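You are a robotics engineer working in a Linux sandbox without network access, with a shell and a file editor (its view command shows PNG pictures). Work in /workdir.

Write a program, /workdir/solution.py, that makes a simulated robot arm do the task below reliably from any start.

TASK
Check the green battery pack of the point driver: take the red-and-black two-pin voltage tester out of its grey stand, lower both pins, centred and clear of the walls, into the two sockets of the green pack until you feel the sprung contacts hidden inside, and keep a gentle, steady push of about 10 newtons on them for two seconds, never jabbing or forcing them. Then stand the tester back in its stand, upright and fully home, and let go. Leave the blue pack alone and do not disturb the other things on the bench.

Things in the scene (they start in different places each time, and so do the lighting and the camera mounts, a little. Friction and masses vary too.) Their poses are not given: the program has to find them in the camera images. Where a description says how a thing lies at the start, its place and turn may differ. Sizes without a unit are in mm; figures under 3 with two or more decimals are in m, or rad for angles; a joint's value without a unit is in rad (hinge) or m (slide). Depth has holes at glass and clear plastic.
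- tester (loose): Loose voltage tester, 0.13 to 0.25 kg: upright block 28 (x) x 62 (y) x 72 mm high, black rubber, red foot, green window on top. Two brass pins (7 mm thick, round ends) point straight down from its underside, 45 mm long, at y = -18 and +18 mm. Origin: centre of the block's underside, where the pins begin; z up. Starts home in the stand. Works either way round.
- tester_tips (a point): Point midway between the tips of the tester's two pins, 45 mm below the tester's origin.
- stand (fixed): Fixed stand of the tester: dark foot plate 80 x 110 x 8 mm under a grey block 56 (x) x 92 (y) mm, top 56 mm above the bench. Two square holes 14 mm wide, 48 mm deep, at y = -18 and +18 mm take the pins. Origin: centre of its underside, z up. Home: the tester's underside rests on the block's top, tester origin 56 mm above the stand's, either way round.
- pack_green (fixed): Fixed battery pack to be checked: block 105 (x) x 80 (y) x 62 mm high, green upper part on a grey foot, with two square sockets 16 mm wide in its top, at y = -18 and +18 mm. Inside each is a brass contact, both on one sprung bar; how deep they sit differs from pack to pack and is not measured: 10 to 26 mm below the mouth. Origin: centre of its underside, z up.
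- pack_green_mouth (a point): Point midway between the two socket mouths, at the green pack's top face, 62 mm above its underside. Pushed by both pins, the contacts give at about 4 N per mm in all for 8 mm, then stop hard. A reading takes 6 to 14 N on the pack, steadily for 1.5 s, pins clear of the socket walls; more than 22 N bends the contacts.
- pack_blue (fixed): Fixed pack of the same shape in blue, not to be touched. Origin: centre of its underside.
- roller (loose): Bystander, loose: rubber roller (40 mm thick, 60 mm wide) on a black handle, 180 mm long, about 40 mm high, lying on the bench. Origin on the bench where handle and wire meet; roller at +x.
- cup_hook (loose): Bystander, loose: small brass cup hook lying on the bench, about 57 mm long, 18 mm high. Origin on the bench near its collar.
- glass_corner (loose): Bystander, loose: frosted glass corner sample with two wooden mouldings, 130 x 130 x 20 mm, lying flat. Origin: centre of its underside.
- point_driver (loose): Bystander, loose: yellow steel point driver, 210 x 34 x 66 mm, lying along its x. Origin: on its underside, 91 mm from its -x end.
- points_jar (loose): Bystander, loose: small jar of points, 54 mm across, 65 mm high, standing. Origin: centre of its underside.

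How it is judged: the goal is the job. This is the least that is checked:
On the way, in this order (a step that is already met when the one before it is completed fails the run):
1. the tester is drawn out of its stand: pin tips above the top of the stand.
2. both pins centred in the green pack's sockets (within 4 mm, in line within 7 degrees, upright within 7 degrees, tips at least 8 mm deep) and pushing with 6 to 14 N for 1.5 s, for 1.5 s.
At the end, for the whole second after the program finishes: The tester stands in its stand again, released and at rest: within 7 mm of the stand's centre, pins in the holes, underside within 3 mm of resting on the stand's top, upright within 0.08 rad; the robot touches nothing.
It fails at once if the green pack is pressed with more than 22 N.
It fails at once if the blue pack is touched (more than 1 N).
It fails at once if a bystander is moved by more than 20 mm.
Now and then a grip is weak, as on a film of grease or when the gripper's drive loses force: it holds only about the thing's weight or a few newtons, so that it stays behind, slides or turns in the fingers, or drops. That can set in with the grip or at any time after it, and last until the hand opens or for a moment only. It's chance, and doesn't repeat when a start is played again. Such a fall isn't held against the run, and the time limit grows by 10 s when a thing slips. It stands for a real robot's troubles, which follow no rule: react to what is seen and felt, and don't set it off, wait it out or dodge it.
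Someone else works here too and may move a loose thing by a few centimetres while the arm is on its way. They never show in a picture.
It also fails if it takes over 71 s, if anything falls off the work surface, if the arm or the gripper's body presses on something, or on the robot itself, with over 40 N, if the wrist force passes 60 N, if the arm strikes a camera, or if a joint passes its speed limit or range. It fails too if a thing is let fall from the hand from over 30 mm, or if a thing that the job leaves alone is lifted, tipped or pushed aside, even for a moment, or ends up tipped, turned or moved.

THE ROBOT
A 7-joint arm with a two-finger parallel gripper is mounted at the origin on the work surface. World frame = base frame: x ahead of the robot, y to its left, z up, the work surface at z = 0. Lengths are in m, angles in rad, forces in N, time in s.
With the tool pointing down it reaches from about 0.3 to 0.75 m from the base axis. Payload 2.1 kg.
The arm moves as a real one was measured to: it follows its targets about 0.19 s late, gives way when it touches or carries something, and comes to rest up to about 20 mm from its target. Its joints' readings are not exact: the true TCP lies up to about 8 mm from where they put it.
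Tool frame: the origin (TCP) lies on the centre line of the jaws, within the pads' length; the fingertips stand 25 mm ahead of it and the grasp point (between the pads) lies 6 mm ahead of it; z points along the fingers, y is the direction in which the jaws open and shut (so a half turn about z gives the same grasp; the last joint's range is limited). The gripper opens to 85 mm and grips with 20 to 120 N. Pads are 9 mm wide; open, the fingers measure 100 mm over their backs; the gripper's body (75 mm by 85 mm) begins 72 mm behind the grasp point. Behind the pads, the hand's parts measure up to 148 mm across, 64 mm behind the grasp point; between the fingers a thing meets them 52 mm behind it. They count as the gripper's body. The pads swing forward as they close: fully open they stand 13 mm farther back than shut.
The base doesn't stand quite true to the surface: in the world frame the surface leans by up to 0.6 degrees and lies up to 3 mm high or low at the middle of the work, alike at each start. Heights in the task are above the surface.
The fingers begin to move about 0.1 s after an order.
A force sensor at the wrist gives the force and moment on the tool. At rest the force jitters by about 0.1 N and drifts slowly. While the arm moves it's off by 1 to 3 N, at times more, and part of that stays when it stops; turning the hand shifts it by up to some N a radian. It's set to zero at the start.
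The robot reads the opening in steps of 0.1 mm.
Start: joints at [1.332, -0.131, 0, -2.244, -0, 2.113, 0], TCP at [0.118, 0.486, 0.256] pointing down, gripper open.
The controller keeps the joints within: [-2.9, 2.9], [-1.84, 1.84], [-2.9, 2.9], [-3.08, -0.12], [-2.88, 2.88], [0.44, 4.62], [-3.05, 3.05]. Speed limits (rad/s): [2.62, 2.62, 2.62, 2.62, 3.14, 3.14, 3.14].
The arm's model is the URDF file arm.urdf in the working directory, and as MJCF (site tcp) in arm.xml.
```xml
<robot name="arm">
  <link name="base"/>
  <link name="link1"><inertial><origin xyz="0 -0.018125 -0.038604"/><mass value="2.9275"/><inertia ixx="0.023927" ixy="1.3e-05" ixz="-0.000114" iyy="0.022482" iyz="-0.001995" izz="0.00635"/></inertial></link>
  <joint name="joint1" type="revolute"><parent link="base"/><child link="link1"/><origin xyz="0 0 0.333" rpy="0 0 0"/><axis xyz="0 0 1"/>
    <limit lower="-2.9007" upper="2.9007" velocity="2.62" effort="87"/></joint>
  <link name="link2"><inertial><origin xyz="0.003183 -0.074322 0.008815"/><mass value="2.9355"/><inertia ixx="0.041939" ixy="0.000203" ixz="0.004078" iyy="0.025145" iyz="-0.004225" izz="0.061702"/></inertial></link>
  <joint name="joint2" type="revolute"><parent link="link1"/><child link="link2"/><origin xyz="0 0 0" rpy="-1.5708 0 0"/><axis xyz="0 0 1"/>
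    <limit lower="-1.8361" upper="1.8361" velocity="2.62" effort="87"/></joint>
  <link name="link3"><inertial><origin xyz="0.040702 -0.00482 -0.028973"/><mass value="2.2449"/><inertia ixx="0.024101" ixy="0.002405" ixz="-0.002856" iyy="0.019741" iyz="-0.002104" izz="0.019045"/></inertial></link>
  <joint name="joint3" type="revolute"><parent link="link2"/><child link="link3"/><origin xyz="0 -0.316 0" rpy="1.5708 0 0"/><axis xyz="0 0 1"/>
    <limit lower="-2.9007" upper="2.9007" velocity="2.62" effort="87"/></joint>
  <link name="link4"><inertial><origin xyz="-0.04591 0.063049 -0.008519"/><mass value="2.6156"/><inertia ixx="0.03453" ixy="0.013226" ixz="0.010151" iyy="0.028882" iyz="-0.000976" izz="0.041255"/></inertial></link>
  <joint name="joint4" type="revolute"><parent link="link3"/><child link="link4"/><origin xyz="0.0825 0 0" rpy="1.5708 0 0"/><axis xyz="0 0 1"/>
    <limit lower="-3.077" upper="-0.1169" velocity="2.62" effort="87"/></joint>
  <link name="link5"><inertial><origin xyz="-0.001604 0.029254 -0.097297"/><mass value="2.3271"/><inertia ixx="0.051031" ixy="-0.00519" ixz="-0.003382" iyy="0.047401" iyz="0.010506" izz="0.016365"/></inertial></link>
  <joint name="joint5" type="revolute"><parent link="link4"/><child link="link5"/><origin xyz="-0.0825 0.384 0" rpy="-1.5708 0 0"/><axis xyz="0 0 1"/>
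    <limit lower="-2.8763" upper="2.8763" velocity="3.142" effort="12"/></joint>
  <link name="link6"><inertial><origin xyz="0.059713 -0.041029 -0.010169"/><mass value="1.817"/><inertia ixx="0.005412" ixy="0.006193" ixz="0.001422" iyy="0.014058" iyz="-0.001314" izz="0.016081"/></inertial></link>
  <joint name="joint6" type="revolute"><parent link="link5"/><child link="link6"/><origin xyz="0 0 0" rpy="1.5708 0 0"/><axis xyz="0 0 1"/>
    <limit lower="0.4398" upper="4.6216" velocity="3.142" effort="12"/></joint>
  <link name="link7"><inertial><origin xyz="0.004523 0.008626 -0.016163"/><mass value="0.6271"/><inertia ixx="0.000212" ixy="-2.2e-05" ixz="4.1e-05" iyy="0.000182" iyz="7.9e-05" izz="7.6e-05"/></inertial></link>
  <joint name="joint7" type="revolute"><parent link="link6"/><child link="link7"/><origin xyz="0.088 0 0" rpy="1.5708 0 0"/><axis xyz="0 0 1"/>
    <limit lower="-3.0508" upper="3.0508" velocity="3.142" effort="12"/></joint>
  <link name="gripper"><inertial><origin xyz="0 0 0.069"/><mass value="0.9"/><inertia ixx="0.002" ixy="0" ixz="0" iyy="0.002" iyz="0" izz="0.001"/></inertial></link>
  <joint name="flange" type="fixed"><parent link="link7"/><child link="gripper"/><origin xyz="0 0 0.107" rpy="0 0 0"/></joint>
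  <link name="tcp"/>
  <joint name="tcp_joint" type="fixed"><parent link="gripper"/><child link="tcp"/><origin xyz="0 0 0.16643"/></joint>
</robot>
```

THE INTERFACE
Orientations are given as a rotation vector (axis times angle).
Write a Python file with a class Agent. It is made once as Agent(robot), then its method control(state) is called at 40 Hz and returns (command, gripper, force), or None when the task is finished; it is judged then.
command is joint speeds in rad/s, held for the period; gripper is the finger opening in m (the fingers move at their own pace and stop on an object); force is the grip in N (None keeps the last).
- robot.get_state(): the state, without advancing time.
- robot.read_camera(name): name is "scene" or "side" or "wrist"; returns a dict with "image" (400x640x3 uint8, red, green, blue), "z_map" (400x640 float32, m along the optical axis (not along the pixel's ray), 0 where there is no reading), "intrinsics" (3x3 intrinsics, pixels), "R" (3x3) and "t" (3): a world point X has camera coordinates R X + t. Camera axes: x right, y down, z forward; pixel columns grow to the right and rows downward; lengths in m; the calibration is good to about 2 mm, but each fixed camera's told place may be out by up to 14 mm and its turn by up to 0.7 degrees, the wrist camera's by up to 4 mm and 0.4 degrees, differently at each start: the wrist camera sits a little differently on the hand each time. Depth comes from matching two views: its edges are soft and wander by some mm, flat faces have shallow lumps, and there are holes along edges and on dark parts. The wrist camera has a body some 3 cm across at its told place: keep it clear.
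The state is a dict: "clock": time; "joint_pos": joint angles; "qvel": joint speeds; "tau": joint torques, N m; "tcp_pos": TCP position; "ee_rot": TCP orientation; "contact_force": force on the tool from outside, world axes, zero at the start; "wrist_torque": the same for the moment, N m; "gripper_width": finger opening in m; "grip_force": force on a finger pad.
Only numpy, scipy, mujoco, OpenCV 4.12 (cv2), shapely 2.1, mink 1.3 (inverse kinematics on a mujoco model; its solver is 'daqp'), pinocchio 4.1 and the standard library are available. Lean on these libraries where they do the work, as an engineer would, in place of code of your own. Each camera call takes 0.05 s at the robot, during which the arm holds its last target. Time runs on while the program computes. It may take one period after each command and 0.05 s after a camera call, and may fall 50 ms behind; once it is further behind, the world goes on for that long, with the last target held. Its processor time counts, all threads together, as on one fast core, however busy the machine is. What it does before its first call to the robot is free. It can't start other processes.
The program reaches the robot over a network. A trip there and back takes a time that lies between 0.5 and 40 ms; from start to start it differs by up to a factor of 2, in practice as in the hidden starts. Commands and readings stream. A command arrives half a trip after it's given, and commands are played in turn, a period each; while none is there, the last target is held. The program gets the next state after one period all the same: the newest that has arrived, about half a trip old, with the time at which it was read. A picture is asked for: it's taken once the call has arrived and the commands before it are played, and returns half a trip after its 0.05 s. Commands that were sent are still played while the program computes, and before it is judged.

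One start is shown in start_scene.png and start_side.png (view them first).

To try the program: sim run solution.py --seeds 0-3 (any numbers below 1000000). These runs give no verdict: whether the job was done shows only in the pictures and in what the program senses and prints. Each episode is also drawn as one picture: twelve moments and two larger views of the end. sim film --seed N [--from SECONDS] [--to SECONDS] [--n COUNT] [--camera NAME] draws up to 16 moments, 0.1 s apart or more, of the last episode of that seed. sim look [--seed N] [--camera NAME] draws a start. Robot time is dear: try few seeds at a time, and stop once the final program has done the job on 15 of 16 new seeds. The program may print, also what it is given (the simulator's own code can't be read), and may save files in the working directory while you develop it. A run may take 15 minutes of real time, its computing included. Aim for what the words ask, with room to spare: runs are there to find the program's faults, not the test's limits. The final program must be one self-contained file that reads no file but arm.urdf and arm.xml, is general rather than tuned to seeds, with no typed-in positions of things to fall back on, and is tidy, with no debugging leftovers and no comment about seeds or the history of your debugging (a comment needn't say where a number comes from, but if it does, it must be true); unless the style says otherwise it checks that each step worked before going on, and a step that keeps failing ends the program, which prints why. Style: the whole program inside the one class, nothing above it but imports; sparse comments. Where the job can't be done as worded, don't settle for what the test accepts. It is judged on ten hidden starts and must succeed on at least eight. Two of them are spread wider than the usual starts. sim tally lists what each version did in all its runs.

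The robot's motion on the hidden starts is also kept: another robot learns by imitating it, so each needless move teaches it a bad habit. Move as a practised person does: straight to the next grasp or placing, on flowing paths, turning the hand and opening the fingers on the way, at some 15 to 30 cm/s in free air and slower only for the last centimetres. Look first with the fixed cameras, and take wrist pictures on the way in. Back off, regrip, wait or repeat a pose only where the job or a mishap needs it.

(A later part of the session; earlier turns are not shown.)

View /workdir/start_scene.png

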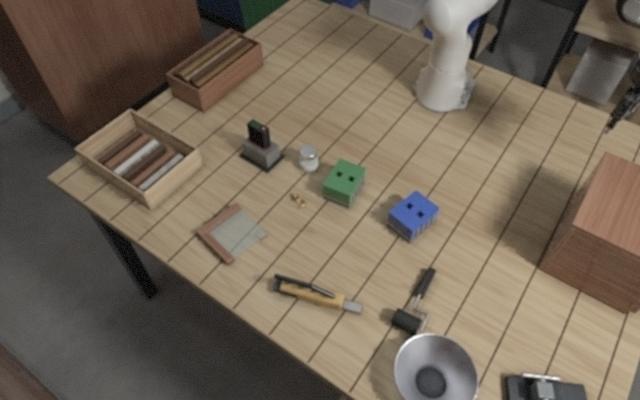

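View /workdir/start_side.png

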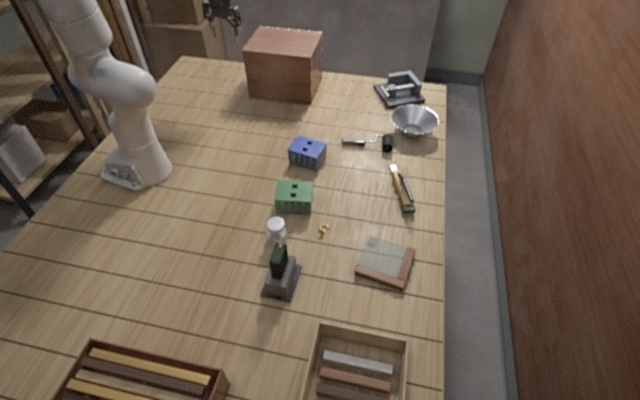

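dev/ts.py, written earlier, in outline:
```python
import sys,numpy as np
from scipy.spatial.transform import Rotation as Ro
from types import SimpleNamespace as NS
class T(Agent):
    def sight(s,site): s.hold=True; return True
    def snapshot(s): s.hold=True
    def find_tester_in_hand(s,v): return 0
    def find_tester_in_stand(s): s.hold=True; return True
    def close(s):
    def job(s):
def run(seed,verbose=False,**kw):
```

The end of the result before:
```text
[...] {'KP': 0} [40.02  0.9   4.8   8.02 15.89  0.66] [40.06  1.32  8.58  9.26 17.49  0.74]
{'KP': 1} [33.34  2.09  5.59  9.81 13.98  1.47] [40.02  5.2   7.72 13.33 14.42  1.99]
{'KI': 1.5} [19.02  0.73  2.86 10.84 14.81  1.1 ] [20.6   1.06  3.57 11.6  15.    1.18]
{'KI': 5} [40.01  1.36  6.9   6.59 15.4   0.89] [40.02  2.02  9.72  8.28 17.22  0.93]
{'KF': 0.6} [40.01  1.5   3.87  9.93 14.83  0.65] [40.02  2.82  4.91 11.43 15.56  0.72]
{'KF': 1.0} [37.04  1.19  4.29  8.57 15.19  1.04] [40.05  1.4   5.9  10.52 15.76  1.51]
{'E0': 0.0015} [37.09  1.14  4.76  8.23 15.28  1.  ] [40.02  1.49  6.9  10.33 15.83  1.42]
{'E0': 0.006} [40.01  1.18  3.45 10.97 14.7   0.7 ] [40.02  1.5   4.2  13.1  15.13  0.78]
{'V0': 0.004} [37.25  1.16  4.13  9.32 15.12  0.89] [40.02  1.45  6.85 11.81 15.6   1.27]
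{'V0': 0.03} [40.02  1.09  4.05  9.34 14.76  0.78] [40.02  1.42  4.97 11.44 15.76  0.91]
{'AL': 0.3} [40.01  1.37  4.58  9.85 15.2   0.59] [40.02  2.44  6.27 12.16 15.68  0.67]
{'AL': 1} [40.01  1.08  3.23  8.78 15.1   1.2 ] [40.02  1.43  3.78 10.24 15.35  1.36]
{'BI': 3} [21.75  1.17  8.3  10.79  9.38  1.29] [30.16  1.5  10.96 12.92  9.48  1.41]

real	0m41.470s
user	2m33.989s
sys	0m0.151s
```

```bash
cd /workdir; OMP_NUM_THREADS=1 OPENBLAS_NUM_THREADS=1 python -c "
import sys; sys.path.insert(0,'dev'); import ts; print(ts.run(0,True))" | sed -n '20,150p'
```

```text
2.00 [394.85  44.57 251.89] [-12.77  28.39   3.33] [-17.83  21.9    0.1   10.29  -0.88   5.53 -14.06] 0.0 [-0.73  0.28  0.    0.24  0.01  0.05 -0.61]
2.10 [404.19  15.77 251.89] [-11.57  29.04   3.54] [-17.73  20.94   0.1    9.24  -0.61   5.89 -13.88] 0.0 [-0.69  0.37 -0.    0.32  0.01  0.03 -0.57]
2.20 [413.4  -13.09 251.89] [-11.15  29.09   3.44] [-16.86  21.16   0.1   10.16  -0.29   5.18 -13.08] 0.0 [-0.65  0.43 -0.    0.4   0.01  0.02 -0.53]
2.30 [422.62 -41.95 251.89] [-11.52  28.77   3.24] [-15.11  23.23   0.1   12.98   0.05   4.63 -11.6 ] 0.0 [-0.6   0.47 -0.    0.47  0.01  0.01 -0.48]
2.40 [431.83 -70.81 251.89] [-11.94  28.5    3.25] [-13.39  25.5    0.1   15.73   0.43   4.06 -10.11] 0.0 [-0.56  0.51 -0.    0.52  0.01 -0.01 -0.44]
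2.50 [441.04 -99.67 251.89] [-11.99  28.44   3.58] [-12.21  27.13   0.09  17.46   0.82   3.27  -8.98] 0.0 [-0.53  0.54 -0.    0.58  0.01 -0.04 -0.41]
2.66 [ 450.23 -128.44  251.88] [-11.71  28.42   4.08] [-11.48  28.02   0.09  18.3    1.22   2.46  -8.18] 0.0 [-0.45  0.52 -0.01  0.63  0.01 -0.24 -0.34]
2.76 [ 458.65 -154.83  250.18] [-4.79  8.94  5.88] [ 20.73  -4.09   0.07 -13.82   1.12   1.7   16.84] 0.0 [-0.23  0.38 -0.02  0.16 -0.01  0.28 -0.18]
2.86 [ 465.14 -175.15  242.78] [-4.24 10.14 11.2 ] [ 8.74  2.92  0.05 -8.82  0.29  6.22  7.9 ] 0.0 [-0.15  0.32 -0.03 -0.17 -0.03  0.54 -0.1 ]
2.96 [ 469.09 -187.53  228.27] [-2.62  8.59 21.09] [  0.1   11.49   0.04 -12.04   0.46  20.74   1.6 ] 0.0 [-0.02  0.11 -0.02 -0.7  -0.01  0.87 -0.01]
3.06 [ 470.71 -192.62  208.94] [ 0.51  1.83 29.98] [  1.56  15.99   0.03 -20.9    0.61  30.6    2.1 ] 0.0 [ 0.08  0.22 -0.02 -0.43 -0.01  0.61  0.06]
3.16 [ 470.96 -193.38  189.62] [ 2.59 -5.17 30.83] [  7.86  13.11   0.02 -27.54   0.66  33.29   5.72] 0.0 [ 0.18  0.19 -0.07 -0.15 -0.04  0.35  0.24]
3.33 [ 470.96 -193.38  174.72] [-0.52 -4.52  4.98] [  8.31 -15.55   0.    -2.09   0.66  -9.23   6.56] 0.0 [ 0.01  0.03 -0.    0.02 -0.    0.07  0.02]
3.43 [ 470.96 -193.38  164.8 ] [-2.29 -1.63 -1.53] [  4.4  -17.21   0.     1.87   0.66  -8.17   5.24] 0.0 [-0.02  0.06  0.01 -0.02  0.    0.11 -0.01]
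3.53 [ 470.96 -193.38  157.1 ] [-0.84 -0.25  0.74] [  0.84 -11.45   0.    -1.46   0.66  -2.35   2.16] 0.0 [-0.07  0.19  0.03 -0.08  0.01  0.26 -0.07]
3.63 [ 470.96 -193.38  147.62] [ 1.45 -0.6  10.49] [-0.18  1.4   0.01 -7.51  0.66  8.41  0.99] 0.0 [-0.02  0.34  0.01 -0.12  0.    0.41 -0.03]
3.73 [ 470.96 -193.38  136.  ] [ 2.58 -1.06 20.72] [ -0.18  18.05   0.01 -10.75   0.66  21.25   0.99] 0.0 [-0.    0.35  0.   -0.08  0.    0.37 -0.  ]
3.83 [ 470.96 -193.38  124.38] [ 2.01 -0.82 24.08] [-0.18 28.43  0.01 -7.15  0.66 25.41  0.99] 0.0 [-0.    0.2   0.   -0.02  0.    0.24  0.  ]
3.93 [ 470.96 -193.38  114.91] [ 0.2  -0.07 18.61] [-0.18 25.38  0.01 -0.36  0.66 19.2   0.99] 0.0 [-0.    0.09  0.    0.    0.    0.11  0.  ]
4.03 [ 470.96 -193.38  108.91] [-1.21  0.52  8.48] [-0.18 11.91  0.01  3.68  0.66  7.34  0.99] 0.0 [-0.   -0.03  0.    0.07  0.   -0.08  0.  ]
4.13 [ 470.96 -193.38  106.38] [-1.29  0.55 -0.91] [-0.17 -3.76  0.01  3.    0.66 -3.82  0.99] 0.0 [-0.   -0.1   0.    0.05  0.   -0.14  0.  ]
4.23 [ 470.96 -193.38  106.  ] [-1.13  0.49 -6.08] [ -0.17 -12.43   0.01   2.29   0.66 -10.41   0.99] 0.0 [-0.   -0.13  0.    0.01  0.   -0.18  0.  ]
4.33 [ 470.96 -193.38  106.  ] [-0.25  0.13 -5.33] [ -0.17 -11.41   0.01   0.99   0.66 -10.67   0.98] 0.0 [-0.   -0.03  0.   -0.04  0.   -0.    0.  ]
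4.43 [ 470.96 -193.38  106.  ] [ 2.02 -0.81 -1.07] [ -0.17  -4.06   0.01  -0.46   0.66 -10.67   0.98] 0.0 [-0.    0.03  0.   -0.02  0.    0.    0.  ]
4.53 [ 470.96 -193.38  106.  ] [ 3.23 -1.3   3.22] [-0.17  4.71  0.01 -0.46  0.66 -8.05  0.98] 0.0 [-0.    0.05  0.    0.1   0.   -0.02  0.  ]
4.63 [ 470.98 -193.39  106.75] [ 2.55 -1.03  3.53] [-0.17  7.38  0.01 -0.44  0.65 -3.14  0.98] 0.0 [-0.   -0.27 -0.   -0.07  0.   -0.15  0.  ]
4.73 [ 471.1  -193.44  110.16] [ 1.55 -0.62 -0.36] [-0.17  4.46  0.01  0.03  0.64 -2.83  0.96] 0.0 [ 0.   -0.22 -0.    0.05  0.   -0.25 -0.  ]
4.83 [ 471.36 -193.54  117.5 ] [ 0.67 -0.26 -7.81] [ -0.16  -4.16   0.01   1.76   0.61 -10.14   0.91] 0.0 [ 0.   -0.34 -0.    0.07  0.   -0.38 -0.01]
4.93 [ 471.76 -193.7   128.79] [ -0.44   0.19 -16.69] [ -0.15 -15.36   0.01   4.26   0.56 -19.75   0.82] 0.0 [ 0.   -0.37 -0.    0.12 -0.   -0.44 -0.01]
5.03 [ 472.25 -193.9   142.83] [ -0.68   0.28 -22.05] [ -0.12 -22.2    0.01   4.69   0.48 -24.46   0.68] 0.0 [ 0.   -0.29 -0.    0.14  0.   -0.39 -0.01]
5.20 [ 472.77 -194.11  157.68] [ 2.54 -1.06 -6.31] [-0.09  5.51  0.01 -7.26  0.4   5.13  0.5 ] 0.0 [ 0.    0.03 -0.    0.04  0.   -0.1  -0.01]
5.30 [ 473.29 -194.22  172.11] [ 2.5  -1.15 -2.06] [-0.06 14.52  0.01 -5.16  0.32  6.58  0.31] 0.0 [ 0.12 -0.11 -0.06  0.13  0.01 -0.26 -0.07]
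5.40 [ 474.25 -191.86  184.24] [-0.04 -2.86 -2.8 ] [ 0.62 14.97  0.01  3.59  0.25 -1.02 -0.12] 0.0 [ 0.24 -0.14 -0.03  0.05  0.01 -0.17 -0.13]
5.50 [ 476.37 -183.19  192.61] [ -3.85 -10.71  -4.37] [ 7.78  8.82  0.01  7.82  0.23 -6.1  -2.92] 0.0 [ 0.48 -0.15 -0.03 -0.08  0.   -0.04 -0.19]
5.60 [ 480.06 -166.27  196.93] [ -6.76 -24.08  -2.89] [21.67  2.   -0.01  3.14  0.27 -5.23 -2.55] 0.0 [ 0.66 -0.16 -0.03 -0.24  0.01  0.1  -0.22]
5.70 [ 485.2  -141.84  198.17] [ -7.82 -36.32   0.81] [33.74 -0.65 -0.04 -4.15  0.38 -1.26  0.55] 0.0 [ 0.69 -0.   -0.02 -0.1   0.01  0.14 -0.22]
5.80 [ 491.21 -113.03  198.22] [ -6.82 -41.44   3.9 ] [36.74  0.07 -0.07 -9.61  0.58  3.56  1.15] 0.0 [ 0.63  0.08 -0.01  0.04  0.01  0.07 -0.22]
5.90 [497.37 -83.5  198.22] [ -5.67 -38.61   4.09] [30.29  2.26 -0.09 -7.42  0.88  3.76 -2.27] 0.0 [ 0.6   0.4  -0.    0.53  0.01 -0.24 -0.23]
6.00 [503.52 -53.97 198.22] [ -6.11 -33.04   2.66] [19.81  4.96 -0.09 -0.92  1.08  3.   -7.22] 0.0 [ 0.58  0.2   0.    0.3   0.01 -0.18 -0.25]
6.10 [509.68 -24.44 198.22] [ -7.72 -29.36   1.77] [ 13.    10.07  -0.08   7.33   0.95   1.37 -10.06] 0.0 [ 0.55  0.25  0.    0.32  0.   -0.1  -0.25]
6.20 [515.83   5.1  198.22] [ -9.08 -28.4    1.46] [ 10.99  14.94  -0.07  14.21   0.8   -1.23 -10.04] 0.0 [ 0.55  0.29  0.    0.36  0.   -0.08 -0.25]
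6.30 [521.99  34.63 198.22] [ -8.83 -29.43   1.92] [12.47 17.73 -0.07 17.32  0.78 -4.77 -8.92] 0.0 [ 0.54  0.32  0.    0.4   0.01 -0.1  -0.27]
6.40 [528.15  64.16 198.22] [ -8.06 -30.85   2.39] [14.65 18.61 -0.06 17.93  0.69 -6.38 -7.71] 0.0 [ 0.53  0.35  0.    0.44  0.01 -0.11 -0.29]
6.50 [534.3   93.69 198.22] [ -7.59 -31.47   2.43] [15.24 18.34 -0.06 17.84  0.49 -6.11 -7.26] 0.0 [ 0.49  0.38  0.    0.5   0.   -0.12 -0.32]
6.60 [540.44 123.14 198.22] [ -7.46 -31.06   2.11] [13.96 17.76 -0.06 18.2   0.45 -5.88 -7.88] 0.0 [ 0.43  0.39  0.01  0.53  0.01 -0.13 -0.33]
6.70 [546.1  150.28 198.22] [ -7.04 -27.95   1.72] [11.42 17.12 -0.06 18.76  0.66 -6.22 -8.82] 0.0 [ 0.26  0.25  0.02  0.35  0.   -0.09 -0.24]
6.86 [550.47 171.24 198.21] [ -5.5  -19.38   1.45] [ 4.96 13.31 -0.05 14.87  0.74 -5.83 -8.06] 0.0 [ 0.08  0.05  0.03  0.08 -0.   -0.02 -0.1 ]
6.96 [553.14 184.05 196.28] [-0.57  5.03  2.33] [-22.66 -13.1   -0.02 -18.39   0.71   1.75   1.58] 0.0 [-0.05  0.    0.03 -0.36 -0.    0.65 -0.01]
7.06 [554.24 189.32 189.18] [1.1  8.22 8.04] [-17.93 -11.1    0.   -20.74   0.91   7.12  -5.2 ] 0.0 [-0.25  0.03  0.17 -0.41 -0.    0.49 -0.02]
7.16 [554.4  190.11 179.26] [ 1.23  6.59 14.74] [-11.63  -1.87   1.06 -23.2    1.04  23.52  -5.5 ] 0.0 [-0.03  0.12  0.05 -0.12 -0.    0.25  0.02]
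7.26 [554.4  190.11 172.16] [ 1.19  2.66 14.85] [ -4.78   6.14   1.07 -19.63   1.09  28.32  -2.67] 0.0 [ 0.04  0.02 -0.    0.01 -0.01 -0.03  0.05]
7.43 [554.4  190.11 170.23] [-1.04 -3.48 -0.47] [ 3.78 -1.07  1.06  1.45  0.92  4.85  1.21] 0.0 [ 0.11 -0.08 -0.05  0.21 -0.02 -0.22  0.12]
7.53 [554.4  190.11 170.22] [-2.03 -3.98 -6.27] [ 4.02 -7.1   1.01  5.29  0.93 -1.48  1.25] 0.0 [ 0.02 -0.07 -0.    0.08  0.   -0.22  0.01]
7.63 [554.4  190.11 170.22] [-1.43 -2.78 -5.44] [ 2.36 -6.71  1.01  3.76  0.93 -2.32  1.24] 0.0 [-0.02 -0.02  0.02 -0.01  0.   -0.02  0.  ]
7.73 [554.4  190.11 169.86] [ 0.58 -0.2  -0.4 ] [-0.66 -1.77  1.01 -0.46  0.7  -2.32  1.24] 0.0 [-0.08  0.26  0.05 -0.2  -0.    0.63 -0.01]
7.83 [554.4  190.11 167.41] [1.95 1.63 6.73] [-2.44  6.14  0.8  -2.99  0.17 -0.19  1.23] 0.0 [-0.03  0.1   0.01 -0.05 -0.01  0.11  0.  ]
7.93 [554.4  190.11 164.91] [ 2.04  1.81 10.11] [-2.43 11.26  0.62 -4.77  0.08  5.49  1.2 ] 0.0 [-0.01  0.07  0.   -0.04 -0.    0.1   0.  ]
8.03 [554.4  190.11 162.41] [0.51 1.28 9.75] [-2.43 11.82  0.62 -4.24  0.1  11.16  1.16] 0.0 [-0.01  0.05  0.   -0.03  0.    0.1   0.  ]
8.13 [554.4  190.11 159.91] [-1.28  0.66  7.17] [-2.42  8.87  0.62 -2.85  0.13 14.03  1.13] 0.0 [-0.01  0.03  0.   -0.02  0.    0.08  0.  ]
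8.23 [554.4  190.11 157.41] [-1.71  0.5   4.42] [-2.41  4.54  0.62 -1.82  0.15 11.3   1.09] 0.0 [-0.01  0.03  0.   -0.02  0.    0.05  0.  ]
8.33 [554.4  190.11 154.91] [-1.33  0.62  2.78] [-2.4   1.19  0.62 -1.95  0.18  7.94  1.06] 0.0 [-0.01  0.03  0.   -0.02  0.    0.05  0.  ]
8.43 [554.4  190.11 150.31] [-0.85  0.7   4.56] [-2.27  0.04  0.62 -2.77  0.2   6.84  1.02] 0.0 [-0.    0.08 -0.   -0.04  0.    0.12 -0.  ]
8.53 [554.4  190.11 148.42] [-0.41  0.62  4.18] [-1.89  3.8   0.62 -4.32  0.23 10.65  0.95] 0.0 [ 0.    0.04 -0.   -0.02 -0.    0.05  0.  ]
8.63 [554.4  190.11 147.22] [-0.5   0.34  1.88] [-1.49  1.06  0.62 -1.71  0.18  5.06  0.93] 0.0 [ 0.    0.01 -0.    0.01  0.    0.02  0.  ]
8.73 [554.4  190.11 146.02] [-0.91  0.03  0.44] [-1.24 -0.73  0.62 -0.56  0.19  3.64  0.91] 0.0 [ 0.    0.01 -0.    0.    0.    0.03  0.  ]
8.83 [554.4  190.11 144.82] [-0.94  0.    0.2 ] [-1.21 -1.16  0.62 -0.66  0.2   3.6   0.89] 0.0 [-0.    0.01  0.   -0.01  0.    0.04  0.  ]
8.93 [554.4  190.11 143.62] [-0.54  0.15  0.91] [-1.21 -0.44  0.62 -1.44  0.11  3.86  0.88] 0.0 [-0.    0.02  0.   -0.02 -0.    0.04  0.  ]
9.03 [554.4  190.11 142.42] [-0.12  0.31  1.87] [-1.2   0.84  0.62 -1.95 -0.04  4.01  0.86] 0.0 [-0.    0.03  0.   -0.02 -0.    0.04  0.  ]
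9.13 [554.4  190.11 141.22] [-0.    0.34  2.37] [-1.17  1.9   0.62 -1.54 -0.06  3.64  0.84] 0.0 [-0.    0.03  0.   -0.   -0.    0.03  0.  ]
9.23 [554.4  190.11 140.02] [-0.16  0.21  2.17] [-1.05  2.15  0.62 -0.52 -0.04  2.75  0.82] 0.0 [ 0.    0.03 -0.    0.01  0.    0.02  0.  ]
9.33 [554.4  190.11 138.82] [-0.33  0.04  1.54] [-0.87  1.46  0.62  0.26 -0.03  1.7   0.8 ] 0.0 [ 0.    0.03 -0.    0.01  0.    0.02  0.  ]
9.43 [554.4  190.11 137.62] [-0.27 -0.03  0.92] [-0.74  0.16  0.62  0.06 -0.02  0.98  0.78] 0.0 [ 0.    0.01 -0.   -0.02  0.    0.03  0.  ]
9.53 [554.4  190.11 136.42] [-0.04  0.03  0.59] [-0.72 -0.98  0.62 -0.66 -0.    0.54  0.76] 1.1 [-0.    0.    0.   -0.03  0.    0.03  0.  ]
9.63 [554.4  190.11 135.22] [0.58 0.24 1.27] [-0.71 -0.38  0.61 -1.37  0.01 -0.22  0.74] 1.7 [-0.    0.02  0.   -0.02  0.    0.03  0.  ]
9.73 [554.4  190.11 134.02] [1.06 0.4  2.64] [-0.71  1.58  0.61 -2.05 -0.03  0.59  0.72] 1.4 [-0.    0.03  0.   -0.02 -0.    0.04  0.  ]
9.83 [554.4  190.11 132.82] [0.97 0.38 3.59] [-0.7   3.49  0.61 -1.94 -0.1   2.16  0.7 ] 2.7 [-0.    0.04  0.   -0.01 -0.    0.04  0.  ]
9.93 [554.4  190.11 131.91] [1.02 0.4  4.22] [-0.7   5.43  0.61 -1.57 -0.08  2.72  0.68] 3.6 [-0.    0.02  0.    0.03 -0.   -0.04  0.  ]
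10.03 [554.4  190.11 131.52] [1.24 0.46 4.39] [-0.68  6.41  0.61 -1.24 -0.08  2.02  0.67] 4.4 [-0.    0.03  0.    0.01 -0.   -0.    0.  ]
10.13 [554.4  190.11 131.18] [1.38 0.47 4.62] [-0.63  6.75  0.61 -1.41 -0.07  2.09  0.66] 4.8 [-0.    0.02  0.   -0.01 -0.    0.02  0.  ]
10.23 [554.4  190.11 130.87] [1.34 0.42 4.76] [-0.56  7.    0.61 -1.6  -0.07  2.81  0.65] 5.6 [ 0.    0.02  0.   -0.01 -0.    0.02  0.  ]
10.33 [554.4  190.11 130.6 ] [1.37 0.4  4.88] [-0.52  7.2   0.61 -1.76 -0.07  3.17  0.64] 6.1 [-0.    0.02  0.   -0.01 -0.    0.02  0.  ]
10.43 [554.4  190.11 130.36] [1.51 0.44 4.99] [-0.51  7.27  0.61 -1.91 -0.07  2.95  0.64] 6.7 [-0.    0.02  0.   -0.01 -0.    0.01  0.  ]
10.53 [554.4  190.11 130.15] [1.66 0.5  5.03] [-0.51  7.25  0.61 -2.03 -0.08  2.57  0.63] 7.3 [-0.    0.02  0.   -0.01 -0.    0.    0.  ]
10.63 [554.4  190.11 129.99] [1.73 0.52 5.06] [-0.51  7.25  0.61 -2.13 -0.11  2.49  0.62] 7.9 [-0.    0.02  0.   -0.01 -0.    0.01  0.  ]
10.73 [554.4  190.11 129.86] [1.7  0.51 5.06] [-0.51  7.29  0.61 -2.22 -0.11  2.8   0.62] 8.4 [-0.    0.02  0.   -0.01 -0.    0.01  0.  ]
10.83 [554.4  190.11 129.75] [1.66 0.5  5.03] [-0.51  7.28  0.61 -2.28 -0.11  3.07  0.61] 8.9 [-0.    0.01  0.   -0.01 -0.    0.01  0.  ]
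10.93 [554.4  190.11 129.69] [1.67 0.5  4.97] [-0.51  7.18  0.61 -2.33 -0.11  3.03  0.61] 9.4 [-0.    0.01  0.   -0.01 -0.    0.01  0.  ]
11.03 [554.4  190.11 129.64] [1.72 0.52 4.89] [-0.5   7.01  0.61 -2.37 -0.11  2.79  0.6 ] 9.9 [-0.    0.01  0.   -0.01 -0.    0.    0.  ]
11.13 [554.4  190.11 129.63] [1.71 0.51 4.78] [-0.49  6.84  0.61 -2.38 -0.11  2.72  0.6 ] 10.4 [-0.    0.01  0.   -0.01 -0.    0.    0.  ]
11.23 [554.4  190.11 129.66] [1.66 0.48 4.64] [-0.47  6.69  0.61 -2.32 -0.12  2.72  0.6 ] 10.8 [-0.    0.01  0.   -0.   -0.    0.    0.  ]
11.33 [554.4  190.11 129.7 ] [1.59 0.45 4.49] [-0.46  6.56  0.61 -2.17 -0.12  2.66  0.59] 11.3 [-0.    0.01  0.   -0.   -0.    0.    0.  ]
11.43 [554.4  190.11 129.77] [1.51 0.42 4.32] [-0.45  6.4   0.61 -2.   -0.12  2.55  0.51] 11.7 [-0.    0.01  0.    0.    0.   -0.01 -0.  ]
11.53 [554.4  190.11 129.87] [1.46 0.4  4.12] [-0.45  6.14  0.61 -1.91 -0.13  2.38  0.46] 12.1 [-0.    0.01  0.    0.   -0.   -0.01 -0.  ]
11.63 [554.4  190.11 129.99] [1.43 0.39 3.9 ] [-0.45  5.8   0.61 -1.86 -0.13  2.15  0.46] 12.5 [-0.    0.01  0.    0.   -0.   -0.01  0.  ]
11.73 [554.4  190.11 130.13] [1.4  0.38 3.67] [-0.45  5.44  0.61 -1.79 -0.13  1.86  0.46] 12.8 [-0.    0.01  0.    0.   -0.   -0.01  0.  ]
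11.83 [554.4  190.11 130.29] [1.38 0.37 3.43] [-0.45  5.06  0.61 -1.71 -0.13  1.54  0.45] 13.1 [-0.    0.01  0.    0.   -0.   -0.02  0.  ]
11.93 [554.4  190.11 130.48] [1.35 0.36 3.17] [-0.45  4.64  0.61 -1.61 -0.14  1.16  0.45] 13.4 [-0.    0.01  0.    0.   -0.   -0.03  0.  ]
12.03 [554.4  190.11 130.68] [1.33 0.36 2.89] [-0.45  4.22  0.61 -1.5  -0.14  0.75  0.41] 13.7 [-0.    0.    0.    0.   -0.   -0.03 -0.  ]
12.13 [554.4  190.11 130.9 ] [1.29 0.34 2.6 ] [-0.45  3.82  0.61 -1.32 -0.14  0.29  0.36] 14.0 [-0.    0.    0.    0.01 -0.   -0.03 -0.  ]
12.23 [554.4  190.11 131.14] [1.23 0.32 2.32] [-0.45  3.44  0.6  -1.08 -0.15 -0.21  0.36] 14.1 [-0.    0.    0.    0.01 -0.   -0.03  0.  ]
12.33 [554.4  190.11 131.39] [1.2  0.31 2.03] [-0.45  3.04  0.6  -0.87 -0.15 -0.74  0.36] 14.3 [-0.   -0.    0.    0.   -0.   -0.03  0.  ]
12.43 [554.4  190.11 131.64] [1.18 0.3  1.77] [-0.45  2.63  0.6  -0.69 -0.16 -1.3   0.36] 14.3 [-0.   -0.    0.    0.   -0.   -0.03  0.  ]
12.53 [554.4  190.11 131.89] [1.16 0.3  1.49] [-0.45  2.22  0.6  -0.51 -0.16 -1.84  0.36] 14.4 [-0.   -0.01  0.    0.   -0.   -0.03  0.  ]
12.63 [554.4  190.11 132.16] [1.14 0.29 1.22] [-0.45  1.79  0.6  -0.33 -0.16 -2.41  0.35] 14.5 [-0.   -0.01  0.    0.   -0.   -0.03  0.  ]
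12.73 [554.4  190.11 132.42] [1.14 0.29 0.95] [-0.45  1.36  0.6  -0.18 -0.17 -2.99  0.31] 14.5 [-0.   -0.01  0.   -0.   -0.   -0.03 -0.  ]
12.83 [554.4  190.11 132.69] [1.14 0.29 0.68] [-0.45  0.92  0.6  -0.03 -0.17 -3.57  0.3 ] 14.5 [-0.   -0.01  0.   -0.   -0.   -0.03  0.  ]
12.93 [554.4  190.11 132.95] [1.14 0.29 0.42] [-0.45  0.48  0.6   0.12 -0.18 -4.15  0.3 ] 14.5 [-0.   -0.01  0.   -0.   -0.   -0.03  0.  ]
13.03 [554.4  190.11 133.22] [1.14 0.29 0.15] [-0.45  0.05  0.6   0.27 -0.18 -4.74  0.3 ] 14.5 [-0.   -0.01  0.    0.   -0.   -0.03  0.  ]
13.13 [554.4  190.11 133.49] [ 1.14  0.29 -0.12] [-0.45 -0.39  0.6   0.42 -0.18 -5.33  0.3 ] 14.5 [-0.   -0.01  0.    0.   -0.   -0.03  0.  ]
13.23 [554.4  190.11 133.76] [ 1.06  0.26 -0.42] [-0.45 -0.83  0.6   0.57 -0.19 -5.6   0.3 ] 14.7 [-0.   -0.01  0.    0.   -0.   -0.03  0.  ]
13.33 [554.4  190.11 134.03] [ 0.84  0.19 -0.77] [-0.45 -1.28  0.6   0.73 -0.19 -5.35  0.28] 15.0 [-0.   -0.01  0.    0.   -0.   -0.02  0.  ]
13.43 [554.4  190.11 134.33] [ 0.65  0.13 -1.14] [-0.44 -1.74  0.59  0.89 -0.2  -5.25  0.26] 15.2 [-0.   -0.02  0.    0.01 -0.   -0.03  0.  ]
13.53 [554.4  190.11 134.64] [ 0.51  0.08 -1.49] [-0.44 -2.22  0.59  1.06 -0.2  -5.38  0.26] 15.3 [-0.   -0.02  0.    0.01 -0.   -0.03  0.  ]
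13.63 [554.4  190.11 134.96] [ 0.31  0.02 -1.69] [-0.44 -2.36  0.59  1.25 -0.21 -5.    0.26] 14.7 [-0.   -0.01  0.    0.01 -0.   -0.02  0.  ]
13.73 [554.4  190.11 135.25] [-0.07 -0.11 -1.84] [-0.44 -2.35  0.59  1.43 -0.21 -3.84  0.26] 14.3 [-0.   -0.01  0.    0.01 -0.   -0.01  0.  ]
13.83 [554.4  190.11 135.51] [-0.41 -0.22 -2.04] [-0.44 -2.45  0.59  1.59 -0.22 -2.9   0.26] 14.0 [-0.   -0.01  0.    0.01 -0.   -0.01  0.  ]
13.93 [554.4  190.11 135.75] [-0.56 -0.28 -2.19] [-0.44 -2.58  0.59  1.74 -0.22 -2.65  0.26] 13.6 [-0.   -0.01  0.    0.01 -0.   -0.01  0.  ]
14.03 [554.4  190.11 135.97] [-0.61 -0.29 -2.31] [-0.44 -2.76  0.59  1.87 -0.22 -2.87  0.25] 13.3 [-0.   -0.01  0.    0.01 -0.   -0.01  0.  ]
14.13 [554.4  190.11 136.16] [-0.64 -0.3  -2.41] [-0.44 -2.9   0.59  2.   -0.23 -3.05  0.24] 12.9 [-0.   -0.01  0.    0.01 -0.   -0.01  0.  ]
14.23 [554.4  190.11 136.34] [-0.74 -0.33 -2.49] [-0.44 -2.95  0.59  2.11 -0.23 -2.91  0.24] 12.5 [-0.   -0.01  0.    0.01 -0.   -0.01  0.  ]
14.33 [554.4  190.11 136.49] [-0.86 -0.37 -2.54] [-0.44 -2.95  0.58  2.21 -0.23 -2.6   0.24] 12.1 [-0.   -0.01  0.    0.01 -0.   -0.    0.  ]
14.43 [554.4  190.11 136.61] [-0.93 -0.4  -2.57] [-0.44 -2.95  0.58  2.29 -0.23 -2.48  0.24] 11.7 [-0.   -0.01  0.    0.01 -0.   -0.01  0.  ]
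14.53 [554.4  190.11 136.72] [-0.92 -0.39 -2.59] [-0.44 -3.    0.58  2.36 -0.24 -2.7   0.24] 11.4 [-0.   -0.01  0.    0.01 -0.   -0.01  0.  ]
14.63 [554.4  190.11 136.81] [-0.89 -0.38 -2.59] [-0.44 -3.01  0.58  2.42 -0.24 -2.92  0.24] 11.0 [-0.   -0.01  0.    0.01 -0.   -0.01  0.  ]
14.73 [554.4  190.11 136.87] [-0.92 -0.39 -2.56] [-0.44 -2.95  0.58  2.47 -0.24 -2.84  0.23] 10.7 [-0.   -0.01  0.    0.01 -0.   -0.01  0.  ]
14.83 [554.4  190.11 136.91] [-0.97 -0.41 -2.52] [-0.44 -2.85  0.58  2.5  -0.24 -2.62  0.23] 10.4 [-0.   -0.01  0.    0.01 -0.   -0.    0.  ]
14.93 [554.4  190.11 136.93] [-0.97 -0.41 -2.46] [-0.44 -2.75  0.58  2.53 -0.24 -2.59  0.23] 10.0 [-0.   -0.01  0.    0.01 -0.   -0.    0.  ]
15.03 [554.4  190.11 136.93] [-0.95 -0.4  -2.4 ] [-0.44 -2.67  0.57  2.53 -0.24 -2.63  0.23] 9.8 [-0.   -0.    0.    0.01 -0.   -0.    0.  ]
15.13 [554.4  190.11 136.92] [-0.93 -0.39 -2.32] [-0.44 -2.55  0.57  2.53 -0.24 -2.62  0.22] 9.5 [-0.   -0.    0.    0.01 -0.   -0.01  0.  ]
15.23 [554.4  190.11 136.89] [-0.91 -0.38 -2.23] [-0.43 -2.41  0.57  2.52 -0.25 -2.58  0.22] 9.3 [-0.   -0.    0.    0.01 -0.   -0.    0.  ]
15.33 [554.4  190.11 136.85] [-0.89 -0.38 -2.13] [-0.43 -2.27  0.57  2.5  -0.25 -2.51  0.22] 9.0 [-0.   -0.    0.    0.01 -0.    0.    0.  ]
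```

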